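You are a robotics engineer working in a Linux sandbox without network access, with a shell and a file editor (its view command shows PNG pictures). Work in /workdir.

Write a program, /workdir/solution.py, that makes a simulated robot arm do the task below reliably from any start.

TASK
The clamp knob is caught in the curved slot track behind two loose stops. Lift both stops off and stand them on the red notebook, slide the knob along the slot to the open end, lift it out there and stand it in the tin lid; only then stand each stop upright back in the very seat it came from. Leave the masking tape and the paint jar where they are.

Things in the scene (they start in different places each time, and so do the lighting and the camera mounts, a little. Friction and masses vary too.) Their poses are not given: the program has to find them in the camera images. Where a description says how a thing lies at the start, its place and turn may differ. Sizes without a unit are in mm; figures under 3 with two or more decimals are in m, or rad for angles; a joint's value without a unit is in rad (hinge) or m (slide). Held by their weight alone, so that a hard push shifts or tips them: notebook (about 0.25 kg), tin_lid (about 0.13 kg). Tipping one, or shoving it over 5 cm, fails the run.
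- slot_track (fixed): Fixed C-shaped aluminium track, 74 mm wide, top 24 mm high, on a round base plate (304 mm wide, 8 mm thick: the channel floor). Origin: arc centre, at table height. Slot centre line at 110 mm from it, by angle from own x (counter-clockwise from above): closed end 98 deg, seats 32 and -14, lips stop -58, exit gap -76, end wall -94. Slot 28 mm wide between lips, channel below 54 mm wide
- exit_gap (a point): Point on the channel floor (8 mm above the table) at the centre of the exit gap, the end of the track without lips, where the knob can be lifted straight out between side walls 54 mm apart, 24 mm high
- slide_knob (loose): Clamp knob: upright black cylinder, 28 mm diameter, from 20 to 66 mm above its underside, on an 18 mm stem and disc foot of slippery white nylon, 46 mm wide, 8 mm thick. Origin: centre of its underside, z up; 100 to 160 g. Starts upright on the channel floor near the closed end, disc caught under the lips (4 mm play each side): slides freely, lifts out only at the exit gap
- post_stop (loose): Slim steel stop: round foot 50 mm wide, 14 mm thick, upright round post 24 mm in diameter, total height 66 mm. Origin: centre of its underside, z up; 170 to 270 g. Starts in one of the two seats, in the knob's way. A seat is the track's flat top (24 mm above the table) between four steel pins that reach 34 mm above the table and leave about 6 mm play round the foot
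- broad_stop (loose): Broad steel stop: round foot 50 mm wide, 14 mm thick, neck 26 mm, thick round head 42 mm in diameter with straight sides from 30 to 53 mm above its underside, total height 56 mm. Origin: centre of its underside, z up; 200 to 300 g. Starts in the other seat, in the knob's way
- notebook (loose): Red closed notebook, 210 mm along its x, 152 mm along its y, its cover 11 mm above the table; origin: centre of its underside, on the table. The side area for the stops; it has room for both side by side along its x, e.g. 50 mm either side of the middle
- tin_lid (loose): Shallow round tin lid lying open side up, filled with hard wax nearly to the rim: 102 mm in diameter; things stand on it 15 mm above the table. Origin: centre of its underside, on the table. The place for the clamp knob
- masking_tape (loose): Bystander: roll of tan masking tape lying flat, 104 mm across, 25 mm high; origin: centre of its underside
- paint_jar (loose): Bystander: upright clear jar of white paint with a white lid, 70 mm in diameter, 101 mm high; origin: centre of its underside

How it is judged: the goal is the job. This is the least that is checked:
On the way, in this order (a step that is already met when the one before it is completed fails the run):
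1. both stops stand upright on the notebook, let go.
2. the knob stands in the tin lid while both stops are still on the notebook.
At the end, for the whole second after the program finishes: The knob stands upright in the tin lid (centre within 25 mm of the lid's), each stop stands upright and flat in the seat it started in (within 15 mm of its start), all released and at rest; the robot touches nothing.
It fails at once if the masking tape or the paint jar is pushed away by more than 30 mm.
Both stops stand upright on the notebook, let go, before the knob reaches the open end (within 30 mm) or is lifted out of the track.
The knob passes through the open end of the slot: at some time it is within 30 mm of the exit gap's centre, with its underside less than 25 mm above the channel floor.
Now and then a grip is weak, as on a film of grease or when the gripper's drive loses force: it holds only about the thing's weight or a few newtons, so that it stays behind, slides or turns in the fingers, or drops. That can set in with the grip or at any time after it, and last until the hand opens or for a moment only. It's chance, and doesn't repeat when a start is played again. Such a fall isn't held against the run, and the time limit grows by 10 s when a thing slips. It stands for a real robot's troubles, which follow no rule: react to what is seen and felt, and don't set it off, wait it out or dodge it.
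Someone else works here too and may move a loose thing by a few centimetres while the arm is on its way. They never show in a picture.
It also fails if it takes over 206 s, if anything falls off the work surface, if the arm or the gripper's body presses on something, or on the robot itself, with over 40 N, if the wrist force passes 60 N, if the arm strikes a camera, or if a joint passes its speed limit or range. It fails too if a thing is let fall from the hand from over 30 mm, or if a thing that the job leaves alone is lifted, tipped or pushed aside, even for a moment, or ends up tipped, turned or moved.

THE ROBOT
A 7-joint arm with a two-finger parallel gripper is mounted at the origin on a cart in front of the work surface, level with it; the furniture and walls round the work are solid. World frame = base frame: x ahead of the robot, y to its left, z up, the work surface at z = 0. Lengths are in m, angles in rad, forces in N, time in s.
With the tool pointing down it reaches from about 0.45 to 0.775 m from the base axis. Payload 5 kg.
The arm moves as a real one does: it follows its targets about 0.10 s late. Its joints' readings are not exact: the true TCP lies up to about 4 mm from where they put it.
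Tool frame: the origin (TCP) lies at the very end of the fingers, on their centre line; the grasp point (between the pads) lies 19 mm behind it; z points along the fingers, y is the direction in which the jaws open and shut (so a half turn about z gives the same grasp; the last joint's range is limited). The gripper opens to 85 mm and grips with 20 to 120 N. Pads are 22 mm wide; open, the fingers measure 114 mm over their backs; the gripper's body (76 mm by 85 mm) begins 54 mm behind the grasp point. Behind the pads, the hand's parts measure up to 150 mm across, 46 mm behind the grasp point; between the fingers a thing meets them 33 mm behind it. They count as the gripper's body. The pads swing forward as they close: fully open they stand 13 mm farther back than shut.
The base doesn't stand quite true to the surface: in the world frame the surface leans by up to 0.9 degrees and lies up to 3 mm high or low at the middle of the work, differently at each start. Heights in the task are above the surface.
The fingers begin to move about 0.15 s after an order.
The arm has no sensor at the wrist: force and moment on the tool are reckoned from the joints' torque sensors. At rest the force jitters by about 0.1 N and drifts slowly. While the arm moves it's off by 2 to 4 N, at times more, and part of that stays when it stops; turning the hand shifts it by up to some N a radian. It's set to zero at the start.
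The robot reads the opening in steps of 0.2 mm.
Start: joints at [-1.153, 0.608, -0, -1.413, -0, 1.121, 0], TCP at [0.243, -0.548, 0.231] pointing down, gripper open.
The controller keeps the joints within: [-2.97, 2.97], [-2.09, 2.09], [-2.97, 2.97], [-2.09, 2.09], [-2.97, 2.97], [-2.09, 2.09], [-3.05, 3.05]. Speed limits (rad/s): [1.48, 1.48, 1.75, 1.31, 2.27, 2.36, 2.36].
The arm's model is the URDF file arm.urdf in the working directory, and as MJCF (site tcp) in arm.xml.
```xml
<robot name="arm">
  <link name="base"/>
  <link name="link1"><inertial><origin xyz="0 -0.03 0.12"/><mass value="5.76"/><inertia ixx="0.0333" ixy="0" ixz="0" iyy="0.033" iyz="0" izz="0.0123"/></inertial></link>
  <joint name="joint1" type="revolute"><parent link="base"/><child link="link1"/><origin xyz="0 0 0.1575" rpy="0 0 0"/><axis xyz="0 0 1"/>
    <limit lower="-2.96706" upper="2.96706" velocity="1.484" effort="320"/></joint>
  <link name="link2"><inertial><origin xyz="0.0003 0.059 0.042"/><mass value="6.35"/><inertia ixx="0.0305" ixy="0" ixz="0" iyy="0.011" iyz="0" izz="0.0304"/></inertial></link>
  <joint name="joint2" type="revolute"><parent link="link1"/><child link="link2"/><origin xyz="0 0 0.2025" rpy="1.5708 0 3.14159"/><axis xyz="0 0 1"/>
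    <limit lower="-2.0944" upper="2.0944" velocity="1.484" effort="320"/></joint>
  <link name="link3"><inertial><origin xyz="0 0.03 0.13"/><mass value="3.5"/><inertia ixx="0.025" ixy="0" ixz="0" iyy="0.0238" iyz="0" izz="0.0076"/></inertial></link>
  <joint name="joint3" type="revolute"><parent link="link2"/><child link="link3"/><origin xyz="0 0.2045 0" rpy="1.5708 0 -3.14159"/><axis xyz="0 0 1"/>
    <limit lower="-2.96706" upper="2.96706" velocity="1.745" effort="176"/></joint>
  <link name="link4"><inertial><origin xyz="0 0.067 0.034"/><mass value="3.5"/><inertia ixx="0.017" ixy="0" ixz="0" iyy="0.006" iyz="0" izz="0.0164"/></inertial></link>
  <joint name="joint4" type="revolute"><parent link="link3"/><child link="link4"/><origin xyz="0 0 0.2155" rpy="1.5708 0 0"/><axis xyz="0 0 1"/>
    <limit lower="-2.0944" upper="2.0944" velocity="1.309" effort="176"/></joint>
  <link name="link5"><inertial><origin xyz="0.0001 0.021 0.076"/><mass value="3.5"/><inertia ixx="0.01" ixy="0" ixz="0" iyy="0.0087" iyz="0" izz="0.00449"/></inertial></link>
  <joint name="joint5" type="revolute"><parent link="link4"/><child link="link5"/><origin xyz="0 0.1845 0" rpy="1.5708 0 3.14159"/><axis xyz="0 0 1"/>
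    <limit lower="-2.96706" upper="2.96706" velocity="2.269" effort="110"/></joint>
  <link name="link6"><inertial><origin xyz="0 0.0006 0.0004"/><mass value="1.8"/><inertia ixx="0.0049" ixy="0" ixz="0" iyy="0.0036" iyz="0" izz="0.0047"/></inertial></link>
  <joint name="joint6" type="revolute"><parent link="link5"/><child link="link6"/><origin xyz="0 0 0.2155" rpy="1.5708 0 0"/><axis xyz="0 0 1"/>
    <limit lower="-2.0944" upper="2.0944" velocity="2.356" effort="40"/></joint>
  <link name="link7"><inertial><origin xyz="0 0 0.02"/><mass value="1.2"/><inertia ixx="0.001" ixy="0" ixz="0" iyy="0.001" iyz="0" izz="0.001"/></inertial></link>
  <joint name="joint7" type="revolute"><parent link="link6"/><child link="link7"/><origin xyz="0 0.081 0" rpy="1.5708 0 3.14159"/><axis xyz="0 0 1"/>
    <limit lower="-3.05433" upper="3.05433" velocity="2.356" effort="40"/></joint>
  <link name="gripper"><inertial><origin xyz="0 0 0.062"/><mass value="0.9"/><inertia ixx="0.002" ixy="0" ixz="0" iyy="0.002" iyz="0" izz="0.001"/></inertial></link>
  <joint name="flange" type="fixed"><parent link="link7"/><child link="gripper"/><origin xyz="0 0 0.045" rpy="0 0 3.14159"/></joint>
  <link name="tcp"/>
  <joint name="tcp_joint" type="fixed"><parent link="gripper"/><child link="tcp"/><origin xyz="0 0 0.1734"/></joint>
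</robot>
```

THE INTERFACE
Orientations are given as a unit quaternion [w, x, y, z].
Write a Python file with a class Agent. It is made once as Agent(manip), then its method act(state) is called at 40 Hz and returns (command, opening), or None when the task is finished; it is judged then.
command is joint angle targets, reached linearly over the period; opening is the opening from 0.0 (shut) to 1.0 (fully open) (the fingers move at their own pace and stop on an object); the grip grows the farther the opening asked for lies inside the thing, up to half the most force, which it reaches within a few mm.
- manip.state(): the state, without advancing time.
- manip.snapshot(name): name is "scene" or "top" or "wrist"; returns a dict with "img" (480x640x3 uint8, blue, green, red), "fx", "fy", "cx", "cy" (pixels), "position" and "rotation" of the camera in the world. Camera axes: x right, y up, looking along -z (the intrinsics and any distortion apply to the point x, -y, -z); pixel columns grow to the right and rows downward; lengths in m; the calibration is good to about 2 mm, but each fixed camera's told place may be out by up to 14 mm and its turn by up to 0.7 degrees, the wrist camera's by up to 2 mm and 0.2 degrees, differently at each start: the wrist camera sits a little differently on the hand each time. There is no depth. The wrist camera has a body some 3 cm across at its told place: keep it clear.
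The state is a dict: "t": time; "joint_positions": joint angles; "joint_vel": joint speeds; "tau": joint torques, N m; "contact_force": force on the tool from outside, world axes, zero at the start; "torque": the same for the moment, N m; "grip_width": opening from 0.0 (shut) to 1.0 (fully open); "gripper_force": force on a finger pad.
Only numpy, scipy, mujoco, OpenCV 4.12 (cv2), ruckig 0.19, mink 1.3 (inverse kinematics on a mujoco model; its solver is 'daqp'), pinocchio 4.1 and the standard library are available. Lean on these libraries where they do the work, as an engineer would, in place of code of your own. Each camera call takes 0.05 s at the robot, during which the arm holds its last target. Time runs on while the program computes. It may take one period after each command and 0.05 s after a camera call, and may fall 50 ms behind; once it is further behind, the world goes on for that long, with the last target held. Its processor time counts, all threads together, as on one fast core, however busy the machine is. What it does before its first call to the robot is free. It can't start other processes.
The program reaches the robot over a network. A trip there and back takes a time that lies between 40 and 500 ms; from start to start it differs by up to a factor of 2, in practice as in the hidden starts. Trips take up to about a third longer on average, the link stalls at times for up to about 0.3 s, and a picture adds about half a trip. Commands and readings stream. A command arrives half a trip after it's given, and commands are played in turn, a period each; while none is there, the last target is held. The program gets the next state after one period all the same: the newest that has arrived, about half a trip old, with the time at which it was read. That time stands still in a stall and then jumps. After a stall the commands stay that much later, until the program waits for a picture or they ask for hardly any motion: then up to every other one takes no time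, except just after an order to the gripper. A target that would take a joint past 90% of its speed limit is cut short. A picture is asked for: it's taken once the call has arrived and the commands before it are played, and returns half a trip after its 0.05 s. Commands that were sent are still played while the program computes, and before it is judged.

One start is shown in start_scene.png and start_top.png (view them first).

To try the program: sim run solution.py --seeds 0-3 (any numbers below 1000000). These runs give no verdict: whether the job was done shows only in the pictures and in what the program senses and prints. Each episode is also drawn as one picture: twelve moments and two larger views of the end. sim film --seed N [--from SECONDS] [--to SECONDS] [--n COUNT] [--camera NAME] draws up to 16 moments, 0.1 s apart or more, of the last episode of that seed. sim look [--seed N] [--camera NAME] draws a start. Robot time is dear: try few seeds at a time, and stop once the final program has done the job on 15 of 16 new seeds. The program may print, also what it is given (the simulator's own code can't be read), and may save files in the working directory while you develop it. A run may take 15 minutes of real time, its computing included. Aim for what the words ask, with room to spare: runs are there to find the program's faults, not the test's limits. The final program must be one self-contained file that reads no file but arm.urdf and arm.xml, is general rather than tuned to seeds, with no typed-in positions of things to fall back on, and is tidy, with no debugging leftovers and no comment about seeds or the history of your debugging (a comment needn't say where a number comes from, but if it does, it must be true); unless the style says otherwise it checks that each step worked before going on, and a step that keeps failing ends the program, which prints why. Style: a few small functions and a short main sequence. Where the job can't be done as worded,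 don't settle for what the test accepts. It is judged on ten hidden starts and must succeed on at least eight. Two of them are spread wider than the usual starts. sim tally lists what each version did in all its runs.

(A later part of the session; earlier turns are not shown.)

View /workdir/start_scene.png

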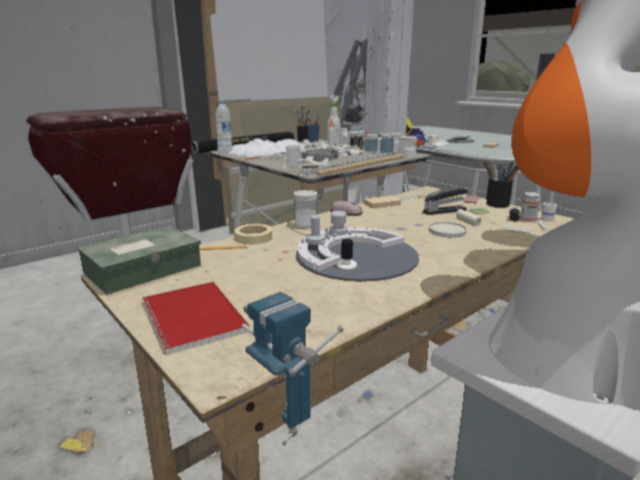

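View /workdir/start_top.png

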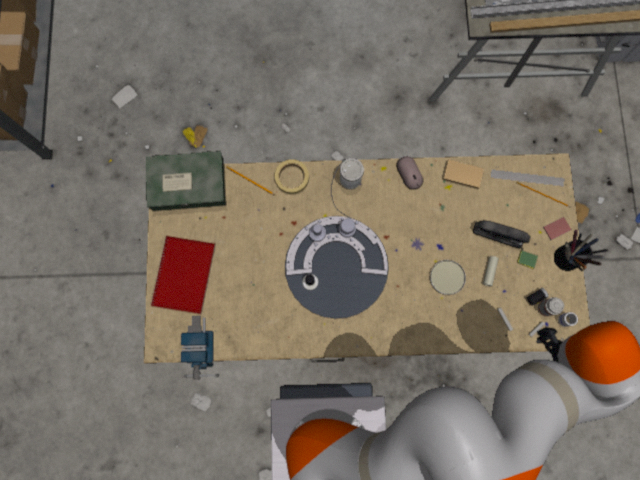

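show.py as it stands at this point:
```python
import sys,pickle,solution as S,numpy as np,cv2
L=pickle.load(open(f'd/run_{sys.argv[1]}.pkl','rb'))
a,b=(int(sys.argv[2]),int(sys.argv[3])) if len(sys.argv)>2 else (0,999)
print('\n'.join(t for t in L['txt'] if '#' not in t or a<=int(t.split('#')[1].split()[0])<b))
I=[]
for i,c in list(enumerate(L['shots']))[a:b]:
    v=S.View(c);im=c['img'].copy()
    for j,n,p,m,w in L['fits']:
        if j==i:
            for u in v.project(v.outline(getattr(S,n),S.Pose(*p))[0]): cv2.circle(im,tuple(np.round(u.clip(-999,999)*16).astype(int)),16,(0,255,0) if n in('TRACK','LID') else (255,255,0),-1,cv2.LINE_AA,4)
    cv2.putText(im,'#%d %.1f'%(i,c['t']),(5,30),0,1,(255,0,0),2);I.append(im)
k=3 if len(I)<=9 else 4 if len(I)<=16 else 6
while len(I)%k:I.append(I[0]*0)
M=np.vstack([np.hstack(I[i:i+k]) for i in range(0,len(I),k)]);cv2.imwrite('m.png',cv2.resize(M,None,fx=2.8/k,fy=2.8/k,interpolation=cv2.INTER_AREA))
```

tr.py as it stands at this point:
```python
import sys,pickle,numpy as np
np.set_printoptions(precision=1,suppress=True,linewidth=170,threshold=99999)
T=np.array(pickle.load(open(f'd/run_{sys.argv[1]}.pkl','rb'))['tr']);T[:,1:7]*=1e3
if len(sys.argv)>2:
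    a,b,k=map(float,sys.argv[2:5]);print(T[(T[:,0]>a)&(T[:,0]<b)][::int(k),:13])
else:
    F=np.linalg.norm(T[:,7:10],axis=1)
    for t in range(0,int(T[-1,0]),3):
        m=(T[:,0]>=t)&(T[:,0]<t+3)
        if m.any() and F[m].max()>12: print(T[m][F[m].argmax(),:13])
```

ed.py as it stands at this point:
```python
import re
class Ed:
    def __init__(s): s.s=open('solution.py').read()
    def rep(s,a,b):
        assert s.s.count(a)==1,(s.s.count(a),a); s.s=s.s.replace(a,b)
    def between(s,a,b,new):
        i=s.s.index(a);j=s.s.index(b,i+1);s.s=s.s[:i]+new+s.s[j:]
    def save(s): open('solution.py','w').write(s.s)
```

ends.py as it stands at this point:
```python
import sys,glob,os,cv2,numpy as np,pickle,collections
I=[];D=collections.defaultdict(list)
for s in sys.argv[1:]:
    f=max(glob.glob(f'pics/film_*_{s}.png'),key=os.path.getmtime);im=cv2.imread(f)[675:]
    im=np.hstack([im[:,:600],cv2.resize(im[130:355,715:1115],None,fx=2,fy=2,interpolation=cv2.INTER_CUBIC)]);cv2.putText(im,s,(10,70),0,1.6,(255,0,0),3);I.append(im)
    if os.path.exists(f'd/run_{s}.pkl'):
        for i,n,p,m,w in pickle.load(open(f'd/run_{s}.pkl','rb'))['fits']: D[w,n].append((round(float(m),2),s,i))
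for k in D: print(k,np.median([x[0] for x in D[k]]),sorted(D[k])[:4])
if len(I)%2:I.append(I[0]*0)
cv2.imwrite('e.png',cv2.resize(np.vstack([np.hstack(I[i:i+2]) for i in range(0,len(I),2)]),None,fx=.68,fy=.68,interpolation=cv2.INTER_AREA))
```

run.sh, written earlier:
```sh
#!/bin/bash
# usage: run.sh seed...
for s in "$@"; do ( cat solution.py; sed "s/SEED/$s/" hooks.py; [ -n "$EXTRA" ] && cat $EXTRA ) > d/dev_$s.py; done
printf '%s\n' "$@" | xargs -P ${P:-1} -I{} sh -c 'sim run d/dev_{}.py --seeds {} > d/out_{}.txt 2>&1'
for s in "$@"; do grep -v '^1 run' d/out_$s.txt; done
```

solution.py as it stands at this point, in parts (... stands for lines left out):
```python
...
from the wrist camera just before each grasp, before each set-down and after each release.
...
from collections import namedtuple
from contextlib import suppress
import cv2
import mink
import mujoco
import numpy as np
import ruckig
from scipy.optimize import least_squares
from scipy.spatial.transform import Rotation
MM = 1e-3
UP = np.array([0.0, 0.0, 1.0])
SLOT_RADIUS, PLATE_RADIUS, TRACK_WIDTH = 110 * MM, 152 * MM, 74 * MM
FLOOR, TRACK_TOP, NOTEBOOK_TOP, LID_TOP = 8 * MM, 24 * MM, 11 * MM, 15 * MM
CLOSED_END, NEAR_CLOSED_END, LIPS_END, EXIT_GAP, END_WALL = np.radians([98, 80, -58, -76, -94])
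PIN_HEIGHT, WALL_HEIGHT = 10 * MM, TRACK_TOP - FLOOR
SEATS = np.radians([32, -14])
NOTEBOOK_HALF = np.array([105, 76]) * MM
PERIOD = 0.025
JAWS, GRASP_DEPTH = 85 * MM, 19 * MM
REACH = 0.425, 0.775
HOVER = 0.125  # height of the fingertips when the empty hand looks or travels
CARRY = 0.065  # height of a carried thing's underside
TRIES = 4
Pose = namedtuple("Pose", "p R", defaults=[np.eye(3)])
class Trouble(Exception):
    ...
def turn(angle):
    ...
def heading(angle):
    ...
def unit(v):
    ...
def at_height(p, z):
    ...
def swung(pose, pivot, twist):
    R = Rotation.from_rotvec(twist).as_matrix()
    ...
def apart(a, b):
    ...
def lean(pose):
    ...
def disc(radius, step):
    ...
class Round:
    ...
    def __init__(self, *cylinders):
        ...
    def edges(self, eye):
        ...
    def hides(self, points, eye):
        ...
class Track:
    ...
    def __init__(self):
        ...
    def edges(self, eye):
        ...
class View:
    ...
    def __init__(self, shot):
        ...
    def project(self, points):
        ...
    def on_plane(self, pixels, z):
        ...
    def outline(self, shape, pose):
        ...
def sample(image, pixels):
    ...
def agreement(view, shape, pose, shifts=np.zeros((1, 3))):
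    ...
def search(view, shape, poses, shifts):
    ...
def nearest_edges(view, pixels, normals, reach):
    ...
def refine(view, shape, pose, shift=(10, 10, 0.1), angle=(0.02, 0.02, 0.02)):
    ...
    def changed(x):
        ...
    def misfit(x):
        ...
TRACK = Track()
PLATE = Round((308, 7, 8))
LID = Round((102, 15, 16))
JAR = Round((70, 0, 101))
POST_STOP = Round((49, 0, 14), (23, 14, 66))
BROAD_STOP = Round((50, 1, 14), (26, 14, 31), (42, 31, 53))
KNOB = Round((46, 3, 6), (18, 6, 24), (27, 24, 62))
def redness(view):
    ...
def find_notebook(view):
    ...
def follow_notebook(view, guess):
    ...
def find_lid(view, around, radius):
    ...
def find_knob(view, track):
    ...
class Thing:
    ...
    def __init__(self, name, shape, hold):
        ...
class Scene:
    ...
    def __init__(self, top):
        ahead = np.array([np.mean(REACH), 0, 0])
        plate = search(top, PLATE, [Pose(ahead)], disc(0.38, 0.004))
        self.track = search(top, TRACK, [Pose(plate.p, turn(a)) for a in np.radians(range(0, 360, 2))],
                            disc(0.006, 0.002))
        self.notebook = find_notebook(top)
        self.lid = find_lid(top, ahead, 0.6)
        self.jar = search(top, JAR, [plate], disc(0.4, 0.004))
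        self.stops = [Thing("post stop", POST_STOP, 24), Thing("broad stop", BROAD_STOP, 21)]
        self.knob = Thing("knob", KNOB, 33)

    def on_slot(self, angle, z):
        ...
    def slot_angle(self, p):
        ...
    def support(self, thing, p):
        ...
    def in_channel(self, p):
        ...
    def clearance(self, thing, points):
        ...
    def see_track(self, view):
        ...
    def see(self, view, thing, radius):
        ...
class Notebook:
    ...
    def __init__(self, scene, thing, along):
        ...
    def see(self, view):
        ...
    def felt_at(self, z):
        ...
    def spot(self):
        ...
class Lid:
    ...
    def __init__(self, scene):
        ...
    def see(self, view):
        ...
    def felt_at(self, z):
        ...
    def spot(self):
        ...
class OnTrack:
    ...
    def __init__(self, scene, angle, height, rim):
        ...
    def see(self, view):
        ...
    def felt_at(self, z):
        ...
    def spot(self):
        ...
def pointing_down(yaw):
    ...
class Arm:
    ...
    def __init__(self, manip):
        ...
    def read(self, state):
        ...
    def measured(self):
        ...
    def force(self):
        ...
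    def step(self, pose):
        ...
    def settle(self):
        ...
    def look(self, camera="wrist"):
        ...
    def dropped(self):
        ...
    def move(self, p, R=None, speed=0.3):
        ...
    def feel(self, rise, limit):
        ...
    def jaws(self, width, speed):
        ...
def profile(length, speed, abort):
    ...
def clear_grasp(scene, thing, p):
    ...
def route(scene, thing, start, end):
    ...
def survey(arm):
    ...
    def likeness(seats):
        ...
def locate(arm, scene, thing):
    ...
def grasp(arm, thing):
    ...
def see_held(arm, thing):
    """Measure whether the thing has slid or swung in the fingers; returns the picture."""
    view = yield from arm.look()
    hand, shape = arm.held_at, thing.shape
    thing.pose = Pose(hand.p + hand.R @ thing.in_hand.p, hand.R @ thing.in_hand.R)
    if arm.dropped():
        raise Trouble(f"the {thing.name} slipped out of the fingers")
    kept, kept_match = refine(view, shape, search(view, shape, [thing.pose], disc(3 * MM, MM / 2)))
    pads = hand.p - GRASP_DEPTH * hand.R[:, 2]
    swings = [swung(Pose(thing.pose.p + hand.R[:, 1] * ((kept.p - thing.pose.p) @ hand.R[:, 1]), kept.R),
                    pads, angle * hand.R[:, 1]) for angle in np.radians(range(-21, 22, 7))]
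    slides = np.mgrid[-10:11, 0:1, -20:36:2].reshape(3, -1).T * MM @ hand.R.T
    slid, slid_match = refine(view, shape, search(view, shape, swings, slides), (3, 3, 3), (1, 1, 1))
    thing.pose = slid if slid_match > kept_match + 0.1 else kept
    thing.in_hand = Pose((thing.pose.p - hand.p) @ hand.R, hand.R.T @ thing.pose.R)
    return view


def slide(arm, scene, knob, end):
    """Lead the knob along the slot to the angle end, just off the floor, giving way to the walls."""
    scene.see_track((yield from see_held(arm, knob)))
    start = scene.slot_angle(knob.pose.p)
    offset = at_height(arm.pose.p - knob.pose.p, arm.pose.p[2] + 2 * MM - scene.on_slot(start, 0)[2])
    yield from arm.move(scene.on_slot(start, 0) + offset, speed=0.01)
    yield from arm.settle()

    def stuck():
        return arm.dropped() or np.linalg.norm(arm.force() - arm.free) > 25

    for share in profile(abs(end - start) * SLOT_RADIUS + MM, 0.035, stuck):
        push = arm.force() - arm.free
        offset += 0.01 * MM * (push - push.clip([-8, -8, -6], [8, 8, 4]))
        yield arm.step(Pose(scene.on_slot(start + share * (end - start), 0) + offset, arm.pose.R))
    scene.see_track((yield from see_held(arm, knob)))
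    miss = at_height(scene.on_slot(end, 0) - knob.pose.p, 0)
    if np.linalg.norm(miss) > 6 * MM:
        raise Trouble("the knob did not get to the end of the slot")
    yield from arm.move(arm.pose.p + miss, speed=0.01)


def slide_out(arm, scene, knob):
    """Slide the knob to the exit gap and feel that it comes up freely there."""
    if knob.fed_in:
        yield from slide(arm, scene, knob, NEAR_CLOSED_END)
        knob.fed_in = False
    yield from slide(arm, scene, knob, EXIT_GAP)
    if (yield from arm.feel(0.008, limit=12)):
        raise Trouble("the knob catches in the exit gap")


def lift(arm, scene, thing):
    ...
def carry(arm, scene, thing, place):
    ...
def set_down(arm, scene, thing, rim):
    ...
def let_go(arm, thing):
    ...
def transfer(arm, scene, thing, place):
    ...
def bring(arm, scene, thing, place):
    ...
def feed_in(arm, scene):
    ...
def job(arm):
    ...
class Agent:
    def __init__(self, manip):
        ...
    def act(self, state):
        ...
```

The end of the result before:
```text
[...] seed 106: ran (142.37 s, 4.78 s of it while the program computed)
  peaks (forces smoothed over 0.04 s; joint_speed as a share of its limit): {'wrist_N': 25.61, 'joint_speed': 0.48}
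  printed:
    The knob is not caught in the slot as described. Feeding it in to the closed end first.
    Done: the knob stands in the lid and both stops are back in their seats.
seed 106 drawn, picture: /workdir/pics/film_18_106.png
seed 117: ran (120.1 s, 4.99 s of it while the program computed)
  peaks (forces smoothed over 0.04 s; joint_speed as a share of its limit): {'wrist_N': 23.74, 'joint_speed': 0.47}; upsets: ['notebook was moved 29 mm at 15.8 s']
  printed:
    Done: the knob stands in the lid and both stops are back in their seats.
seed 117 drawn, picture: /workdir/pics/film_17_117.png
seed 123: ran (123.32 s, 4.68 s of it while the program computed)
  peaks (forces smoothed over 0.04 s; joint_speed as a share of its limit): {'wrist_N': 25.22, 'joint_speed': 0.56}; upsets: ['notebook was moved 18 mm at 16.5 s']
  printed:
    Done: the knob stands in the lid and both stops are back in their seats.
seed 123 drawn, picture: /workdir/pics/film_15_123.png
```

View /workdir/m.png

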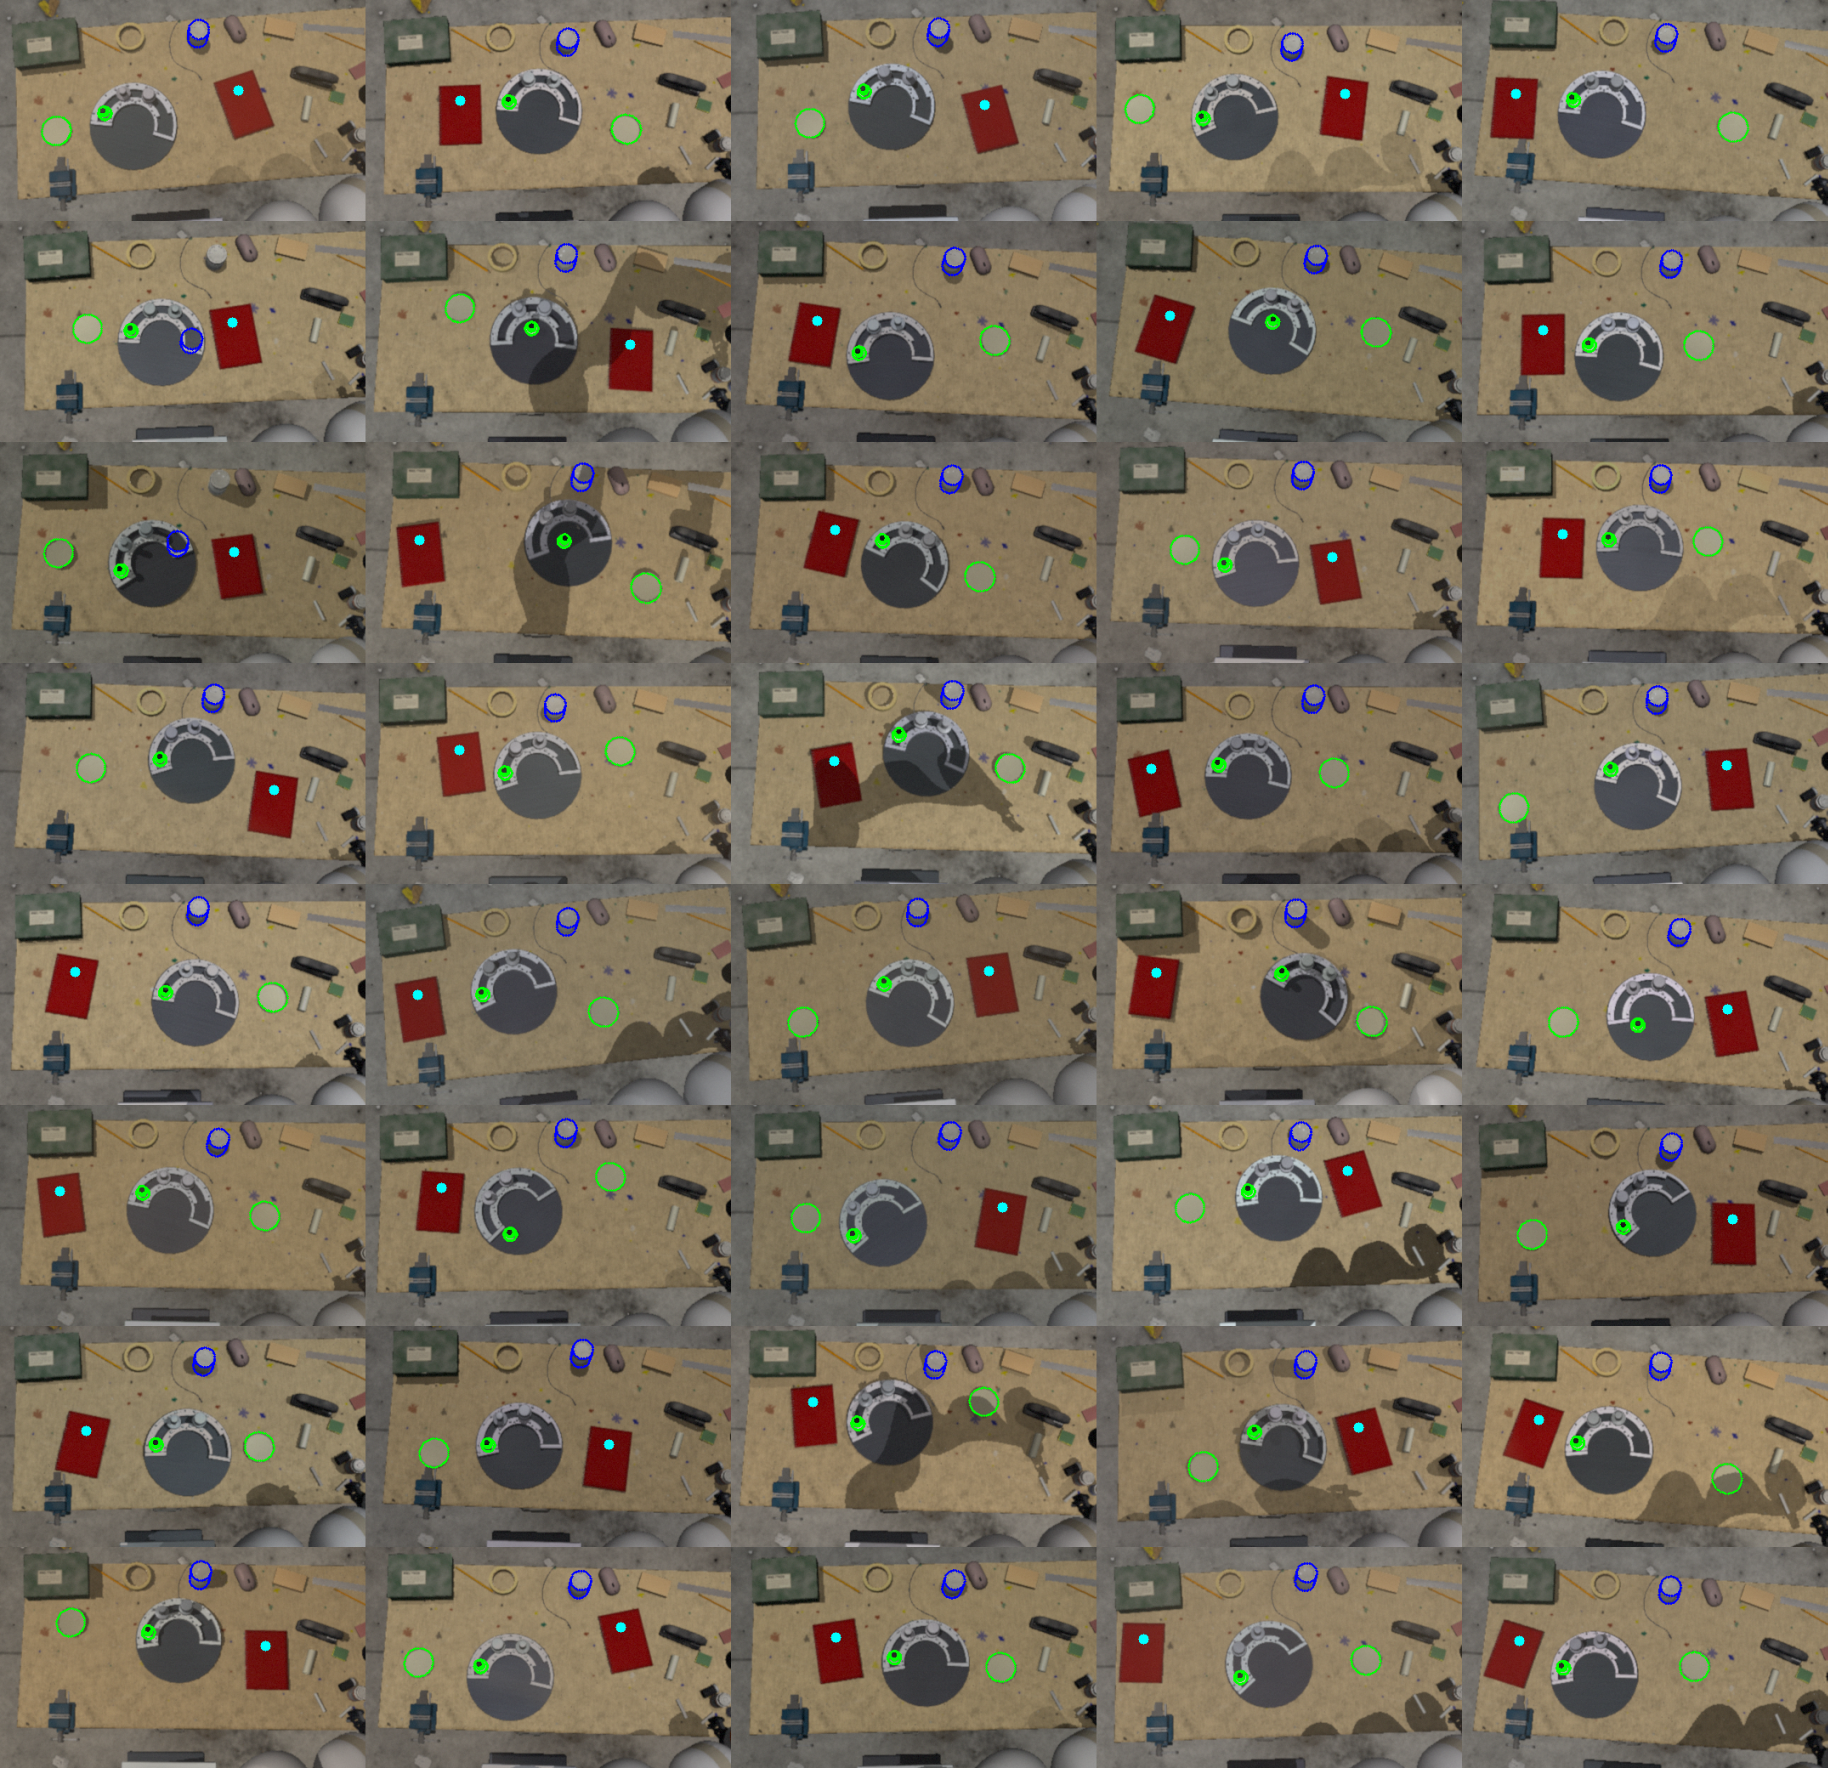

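```bash
cd /workdir; python3 show.py 0 17 29; python3 -c "
from solution import *
import pickle
s=Scene(View(pickle.load(open('d/run_0.pkl','rb'))['shots'][0]));print(s.jar.p,s.track.p)"; python3 tr.py 106; python3 tr.py 106 68 102 30
```

View /workdir/m.png

```text
21.6 feel (np.float64(-0.028456652479949215),) True moved -9.8
42.1 feel (np.float64(-0.028374080691315536),) True moved -14.6
55.9 #17 see_held KNOB [584.6 -13.1  69. ] tilt 0.0 m 0.60 hand [ 0.5  1.3 31.8]
55.9 #17 see_held KNOB [584.7 -13.1  72. ] tilt 2.2 m 0.66 hand [ 0.7  1.3 28.8]
55.9 #17 see_track TRACK [541.8  88.3   2.6] tilt 0.2 m 0.42 hand [ -42.3 -100.1   98.1]
56.6 #18 see_held KNOB [585.1 -12.9  68.9] tilt 0.0 m 0.58 hand [ 0.5  1.2 31.7]
56.6 #18 see_held KNOB [585.2 -12.8  71.1] tilt 1.5 m 0.63 hand [ 0.7  1.2 29.5]
63.8 feel (np.float64(-0.040200120487620006),) True moved -18.0
63.8 #19 see_held KNOB [585.4 -12.8  12.8] tilt 0.0 m 0.62 hand [ 0.6  1.2 31.7]
63.8 #19 see_held KNOB [585.5 -12.7  15.9] tilt 2.3 m 0.69 hand [ 0.7  1.1 28.5]
66.4 #20 see KNOB [604.9  53.8  10.6] tilt 0.0 m 0.19 hand [ 19.6 -66.4 114.4]
66.4 #20 see KNOB [611.3  45.8  23.2] tilt 10.4 m 0.21 hand [ 26.  -58.4 101.8]
68.3 #21 see KNOB [432.9  31.   10.6] tilt 0.0 m 0.15 hand [-62.6 -43.8 114.4]
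68.3 #21 see KNOB [435.5  37.9  21.8] tilt 24.4 m 0.30 hand [-60.  -50.7 103.2]
71.0 #22 see KNOB [631.1 -58.1   2.6] tilt 0.0 m 0.19 hand [-81.8 128.4 122.4]
71.0 #22 see KNOB [621.4 -52.7  -1.5] tilt 14.1 m 0.27 hand [-83.9 117.5 126.5]
74.4 #23 see KNOB [ 632.6 -121.5    2.6] tilt 0.0 m 0.17 hand [ 37.  -30.5 122.4]
74.4 #23 see KNOB [ 631.4 -107.9   -5.4] tilt 11.3 m 0.30 hand [ 25.9 -38.4 130.4]
77.1 #24 see KNOB [617.1  71.1  26.6] tilt 0.0 m 0.23 hand [-58.3 -83.9  98.4]
77.1 #24 see KNOB [615.6  73.   29.6] tilt 23.9 m 0.26 hand [-59.8 -85.8  95.4]
[ 0.576 -0.012  0.   ] [0.546 0.092 0.   ]
[  24.2  487.9 -349.2   27.   487.9 -349.2   26.9   -6.2   -0.6   10.8   40.    61.8   31.2]
[  45.7  387.8 -346.6   30.9  387.9 -346.6   30.8   -4.5    0.4   14.9   22.5   60.3   12.5]
[ 53.8 545.3 -12.7  42.7 545.4 -12.7  42.9  -2.9  -2.5  12.1  26.1  53.1  17.7]
[ 54.1 545.3 -12.7  42.7 545.5 -12.7  42.9  -3.3  -2.4  11.8  26.1  58.3  16.5]
[  69.8  522.6 -128.9   41.2  522.8 -128.9   41.4   -3.9   -2.3   11.6   26.1   54.7   17.7]
[ 111.   388.4 -347.8   32.   388.4 -347.7   32.1   -5.    -0.8   11.1   23.1   33.8   15. ]
[ 111.   388.4 -347.8   32.   388.4 -347.7   32.1   -5.6   -0.5   13.2   22.7   58.1   13.8]
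[ 128.5  488.5 -350.4   28.9  488.5 -350.4   29.2   -4.9    1.6   13.5   40.    59.    31.2]
[ 129.2  488.5 -350.4   29.   488.5 -350.4   29.2   -4.7    1.6   13.2   40.    59.    31.2]
[[  68.   522.6 -128.9   90.8  522.8 -128.9  114.8   -2.5   -2.1    2.5   71.5    0.    71.5]
 [  68.8  522.6 -128.9   41.2  522.5 -128.9   44.2   -3.2   -2.     0.4   71.5    0.    71.5]
 [  69.5  522.6 -128.9   41.2  522.6 -128.9   41.2   -2.9   -2.3    2.2   31.3    0.    23.8]
 [  70.3  522.6 -128.9   41.2  522.8 -128.9   41.4   -4.2   -2.3   11.    26.1   58.4   16.5]
 [  71.3  522.9 -127.8   43.2  522.6 -127.9   43.1   -3.    -3.6    0.1   26.1   59.    16.5]
 [  72.1  547.2 -121.3   43.5  539.1 -124.1   43.4   -3.2   -2.5   -0.9   26.1   59.    16.5]
 [  72.8  570.2 -109.    43.8  563.  -113.6   43.6   -3.8   -3.    -1.    26.1   59.    16.5]
 [  73.6  589.6  -91.5   44.   583.7  -97.7   43.9   -4.1   -3.7   -0.5   26.1   59.    16.5]
 [  74.3  604.4  -70.    44.2  600.   -77.4   44.1   -3.7   -3.4   -0.7   26.1   59.    16.5]
 [  75.1  613.6  -45.6   44.3  611.2  -53.8   44.2   -2.8   -3.1   -1.2   26.1   59.    16.5]
 [  75.8  616.9  -19.7   44.4  616.4  -28.2   44.3   -2.1   -3.8   -0.2   26.1   59.    16.5]
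 [  76.6  614.     6.3   44.4  615.5   -2.1   44.4   -2.2   -4.4   -0.3   26.1   59.    16.5]
 [  77.3  605.    30.8   44.4  608.5   23.    44.3   -1.6   -3.1   -1.2   26.1   59.    16.5]
 [  78.1  590.5   52.5   44.2  595.7   45.7   44.2   -2.4   -4.    -1.4   26.1   59.    16.5]
 [  78.8  571.3   70.2   44.   578.    64.9   44.1   -1.4   -2.    -0.9   26.1   59.    16.5]
 [  79.6  548.5   82.8   43.8  556.2   79.3   43.8   -1.6   -1.6    0.3   26.1   59.    16.5]
 [  80.6  536.9   86.9   43.7  537.1   86.8   43.7   -1.8   -3.    -0.4   26.1   59.    16.5]
 [  81.7  535.1   87.6   45.7  534.9   87.6   43.9   -2.2   -3.6   -1.2   26.1   59.    16.5]
 [  82.4  550.8   81.8   45.9  542.9   85.    45.7   -4.2   -1.9   -1.3   26.1   59.    16.5]
 [  83.2  573.    68.1   46.1  566.1   73.1   46.    -4.4   -1.4   -0.3   26.1   59.    16.5]
 [  83.9  591.4   49.6   46.3  585.8   56.1   46.2   -3.7   -0.    -0.2   26.1   59.    16.5]
 [  84.7  604.9   27.2   46.4  601.    34.9   46.3   -2.9   -0.5   -1.1   26.1   59.    16.5]
 [  85.4  612.8    2.3   46.4  610.8   10.7   46.4   -1.9   -0.8   -0.1   26.1   59.    16.5]
 [  86.2  614.5  -23.7   46.4  614.6  -15.1   46.4   -2.8   -1.2    0.4   26.1   59.    16.5]
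 [  86.9  610.1  -49.4   46.3  612.1  -41.1   46.2   -2.7   -0.1   -2.5   26.1   59.1   16.5]
 [  87.7  599.8  -73.4   46.   603.6  -65.7   46.    -3.4   -0.1   -5.3   26.1   59.3   16.5]
 [  88.4  584.1  -94.2   45.7  589.6  -87.7   45.6   -1.    -1.1   -5.4   26.1   59.3   16.5]
 [  89.2  563.9 -110.8   45.2  570.8 -105.9   45.2   -0.1   -1.1   -2.6   26.1   59.5   16.5]
 [  89.9  540.4 -122.1   44.9  548.2 -119.    44.9   -1.8   -2.2   -3.8   26.1   59.5   16.5]
 [  90.7  520.1 -127.    44.7  523.3 -126.5   44.7   -2.    -1.7   -1.1   26.1   59.7   16.5]
 [  91.7  522.4 -127.9   44.8  522.3 -127.9   44.7   -3.2   -1.7    0.    26.1   59.7   16.5]
 [  92.5  522.4 -127.9   47.6  522.4 -127.9   46.7   -3.4   -1.7   -0.1   26.1   59.7   16.5]
 [  93.2  522.4 -127.9   50.3  522.4 -127.9   49.4   -4.2   -1.9   -1.4   26.1   59.7   16.5]
 [  94.   522.4 -127.9   53.   522.4 -127.9   52.1   -3.3   -1.5   -2.    26.1   59.7   16.5]
 [  94.7  522.4 -127.9   90.   522.4 -127.9   70.6   -3.    -2.1   -1.7   26.1   59.7   16.5]
 [  95.7  525.6 -115.8   95.8  522.4 -127.7   95.7   -3.1   -3.    -1.1   26.1   59.7   16.5]
 [  96.5  559.1   11.3   95.8  547.9  -31.4   95.7   -2.6   -4.1   -1.    26.1   59.7   16.5]
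 [  97.2  593.4  141.9   95.8  582.2   99.1   95.7   -2.7   -4.6   -0.9   26.1   59.7   16.5]
 [  98.   618.3  236.4   95.8  615.2  224.9   95.7   -3.    -1.9   -0.5   26.1   59.7   16.5]
 [  99.   617.3  240.2   95.8  617.4  239.5   95.7   -2.5   -3.9   -0.3   26.1   59.7   16.5]
 [ 100.   617.3  240.2   60.9  617.2  240.1   74.3   -3.8   -2.     1.3   26.1   59.7   16.5]
 [ 100.8  617.3  240.2   58.   617.2  240.1   58.9   -3.2   -2.    -0.1   26.1   59.7   16.5]
 [ 101.5  617.3  240.2   55.   617.2  240.1   55.9   -2.7   -1.4    0.3   26.1   59.7   16.5]]
```

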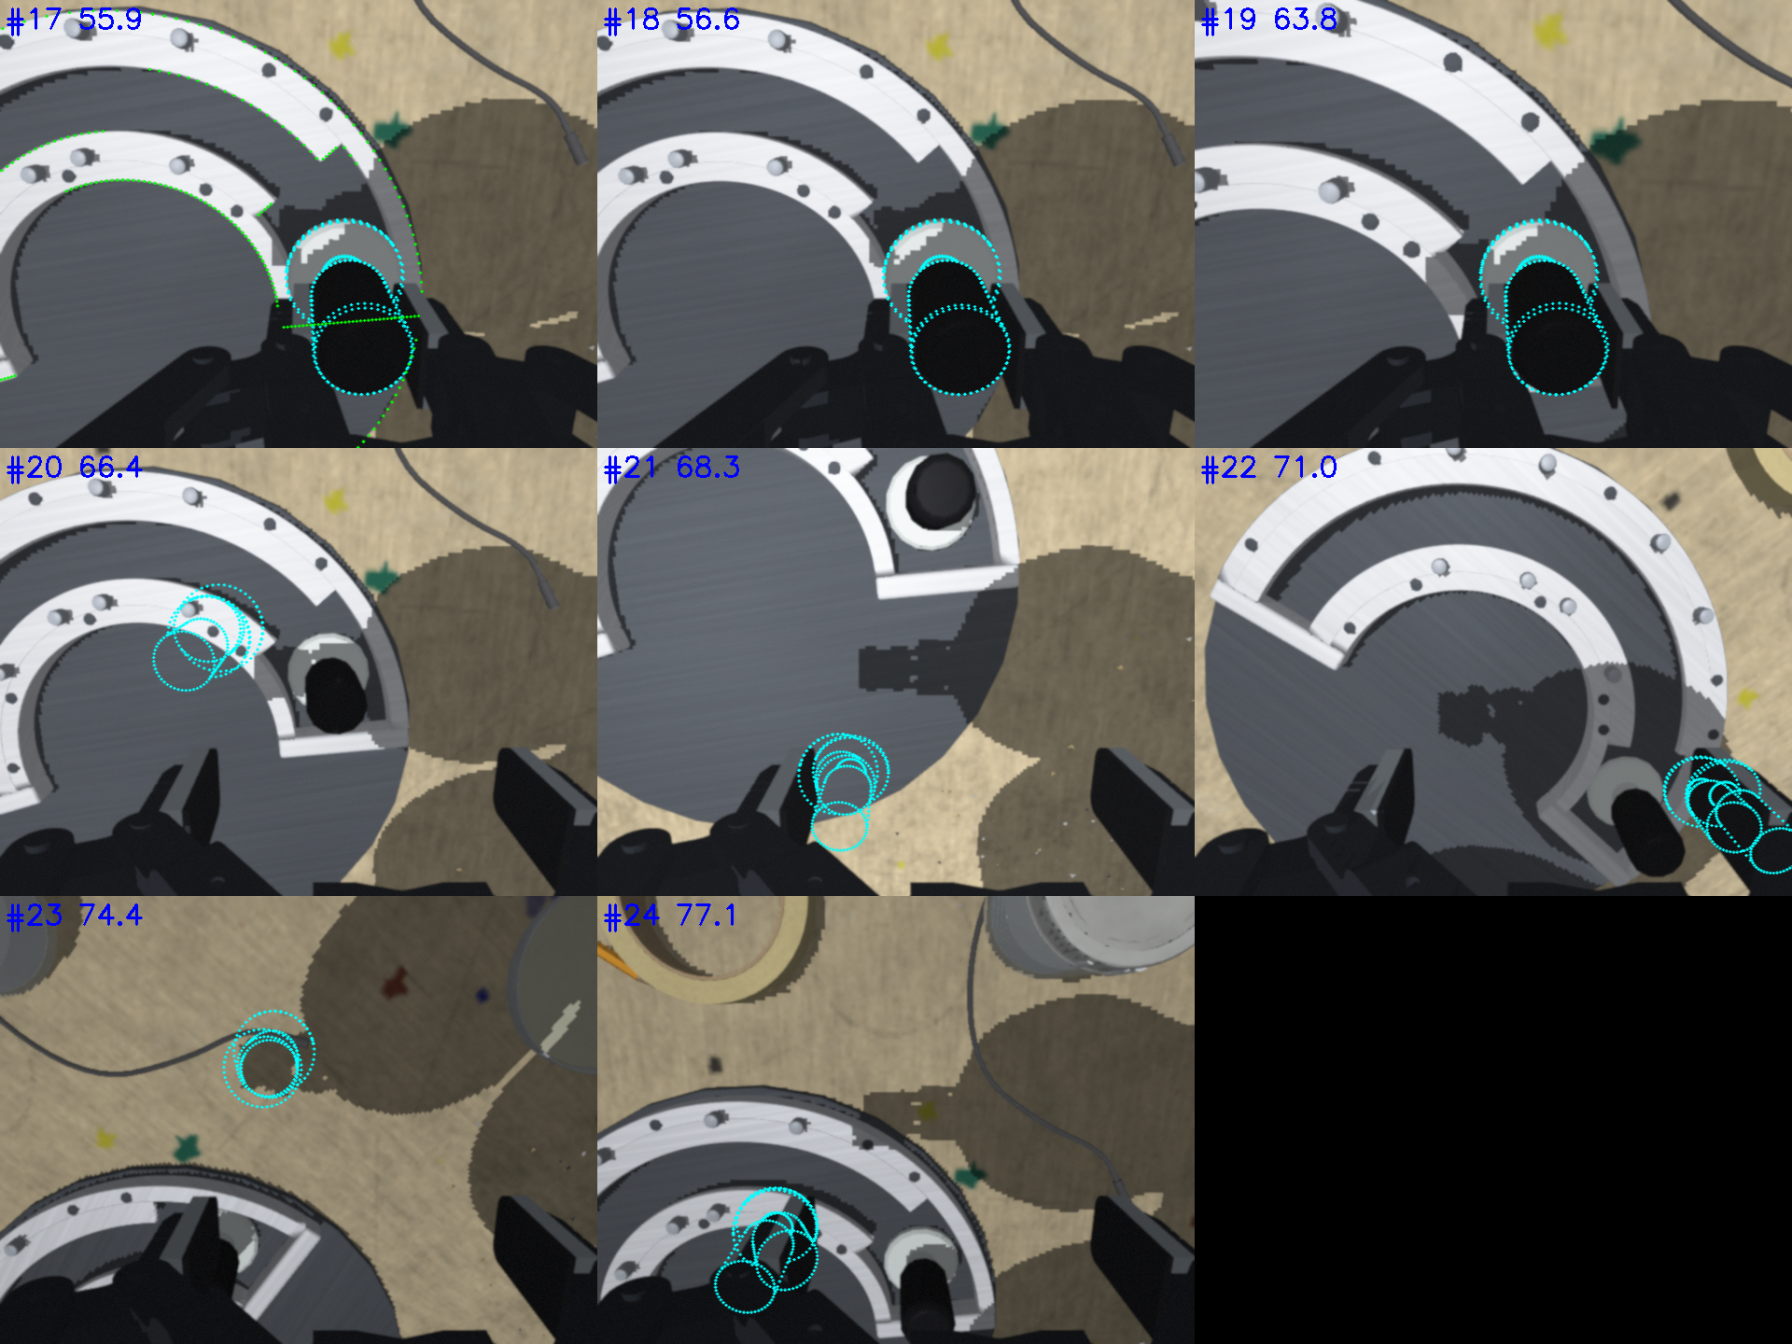

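```bash
cd /workdir; python3 - <<'E'
from ed import Ed
e=Ed()
e.rep("        self.jar = search(top, JAR, [plate], disc(0.4, 0.004))\n",'''        near = plate.p + disc(0.42, 0.003)
        vacant = (apart(near, plate.p) > 0.18) & (apart(near, self.lid.p) > 0.1) & (apart(near, self.notebook.p) > 0.14)
        self.jar = search(top, JAR, [plate], near[vacant] - plate.p)
''')
e.rep("arm.pose.p[2] + 2 * MM - scene","arm.pose.p[2] - scene")
e.rep("end, just off the floor, giving","end, giving")
e.rep('''to the exit gap and feel that it comes up freely there."""\n''','''to the exit gap, just off the floor, and feel that it comes up freely there."""\n    yield from arm.move(arm.pose.p + 2 * MM * UP, speed=0.01)\n''')
e.rep("    thing.pose = slid if slid_match > kept_match + 0.1 else kept\n","    has_slid = slid_match > kept_match + 0.1 and np.linalg.norm(slid.p - kept.p) > 4 * MM\n    thing.pose = slid if has_slid else kept\n")
e.save()
E
cat > x_inj.py <<'E'
# fault injection: plan[(step name, nth call)] = (delay periods, length periods)
import re as _re
_seed=int(_re.search(r"run_(\d+)",str(Agent.act.__code__.co_consts)).group(1))
_plan={20:{('lift',1):(0,40),('carry',2):(20,4),('slide',1):(150,50),('carry',4):(50,16)},
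       21:{('carry',1):(30,16),('lift',4):(0,40),('carry',4):(50,16),('carry',6):(30,5)},
       22:{('carry',1):(45,16),('carry',3):(25,16),('carry',5):(30,4)},
       23:{('carry',1):(10,5),('carry',2):(8,16),('carry',4):(28,16)}}[_seed]
_cnt={};_inj=[None]
def _wrap(n):
    f=globals()[n]
    def g(*a,**k):
        _cnt[n]=_cnt.get(n,0)+1
        if (n,_cnt[n]) in _plan: _inj[0]=list(_plan[n,_cnt[n]]); print('  inject',n,a[2].name,_inj[0],round(a[0].state['t'],1))
        return (yield from f(*a,**k))
    globals()[n]=g
for _n in('lift','carry','slide'):_wrap(_n)
_Ag2=Agent
class Agent(_Ag2):
    def act(s,st):
        r=super().act(st);j=_inj[0]
        if r and j:
            j[0]-=1
            if j[0]<0 and j[1]>0 and s.arm.grip: j[1]-=1; r=r[0],(s.arm.grip+.0012)/JAWS
        return r
E
EXTRA=x_inj.py P=4 ./run.sh 20 21 22 23; python3 ends.py 20 21 22 23
```

View /workdir/e.png

```text
seed 20: ran (119.33 s, 4.93 s of it while the program computed)
  peaks (forces smoothed over 0.04 s; joint_speed as a share of its limit): {'wrist_N': 26.85, 'joint_speed': 0.43}; upsets: ['notebook was moved 26 mm at 5.9 s']
  printed:
      inject lift post stop [0, 40] 11.8
      inject carry broad stop [20, 4] 33.9
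      inject slide knob [150, 50] 54.4
      inject carry broad stop [50, 16] 88.4
    Done: the knob stands in the lid and both stops are back in their seats.
seed 20 drawn, picture: /workdir/pics/film_19_20.png
seed 21: ran (111.67 s, 6.88 s of it while the program computed)
  peaks (forces smoothed over 0.04 s; joint_speed as a share of its limit): {'wrist_N': 26.86, 'joint_speed': 0.55}
  printed:
      inject carry broad stop [30, 16] 12.7
      inject lift post stop [0, 40] 85.6
    86.8 s: the post stop slides in the fingers
    89.4 s: the post stop is not in its place yet
      inject carry post stop [50, 16] 94.1
    97.0 s: the post stop slipped out of the fingers
    Giving up: the post stop is not seen standing anywhere near; it may have fallen over
seed 21 drawn, picture: /workdir/pics/film_21_21.png
seed 22: ran (31.26 s, 4.67 s of it while the program computed)
  peaks (forces smoothed over 0.04 s; joint_speed as a share of its limit): {'wrist_N': 7.37, 'joint_speed': 0.44}
  printed:
      inject carry broad stop [45, 16] 13.5
    16.3 s: the broad stop slipped out of the fingers
    Giving up: the broad stop is not seen standing anywhere near; it may have fallen over
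seed 22 drawn, picture: /workdir/pics/film_20_22.png
seed 23: ran (50.63 s, 5.92 s of it while the program computed)
  peaks (forces smoothed over 0.04 s; joint_speed as a share of its limit): {'wrist_N': 23.41, 'joint_speed': 0.57}; upsets: ['notebook was moved 27 mm at 2.3 s']
  printed:
      inject carry broad stop [10, 5] 13.1
      inject carry post stop [8, 16] 33.9
    35.9 s: the post stop slipped out of the fingers
    Giving up: the post stop is not seen standing anywhere near; it may have fallen over
seed 23 drawn, picture: /workdir/pics/film_22_23.png
('survey', 'TRACK') 0.8300000000000001 [(0.79, '21', 1), (0.8, '23', 1), (0.86, '20', 1), (0.86, '22', 1)]
('see', 'KNOB') 0.64 [(0.6, '20', 16), (0.6, '22', 2), (0.61, '20', 2), (0.63, '23', 2)]
('see', 'POST_STOP') 0.29 [(0.08, '21', 31), (0.15, '23', 17), (0.19, '21', 33), (0.19, '21', 34)]
('see_held', 'POST_STOP') 0.64 [(0.28, '21', 24), (0.53, '20', 4), (0.54, '20', 4), (0.55, '20', 32)]
('see', 'BROAD_STOP') 0.43 [(0.01, '22', 8), (0.17, '22', 8), (0.22, '22', 9), (0.23, '22', 7)]
('see_held', 'BROAD_STOP') 0.76 [(0.66, '20', 27), (0.67, '20', 11), (0.67, '20', 26), (0.67, '20', 28)]
('see_held', 'KNOB') 0.64 [(0.44, '21', 16), (0.5, '20', 17), (0.5, '21', 16), (0.51, '20', 17)]
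('see_track', 'TRACK') 0.295 [(0.18, '21', 16), (0.22, '20', 17), (0.24, '20', 32), (0.29, '20', 18)]
('see', 'LID') 0.785 [(0.62, '21', 19), (0.68, '20', 20), (0.89, '21', 22), (0.94, '20', 23)]
```

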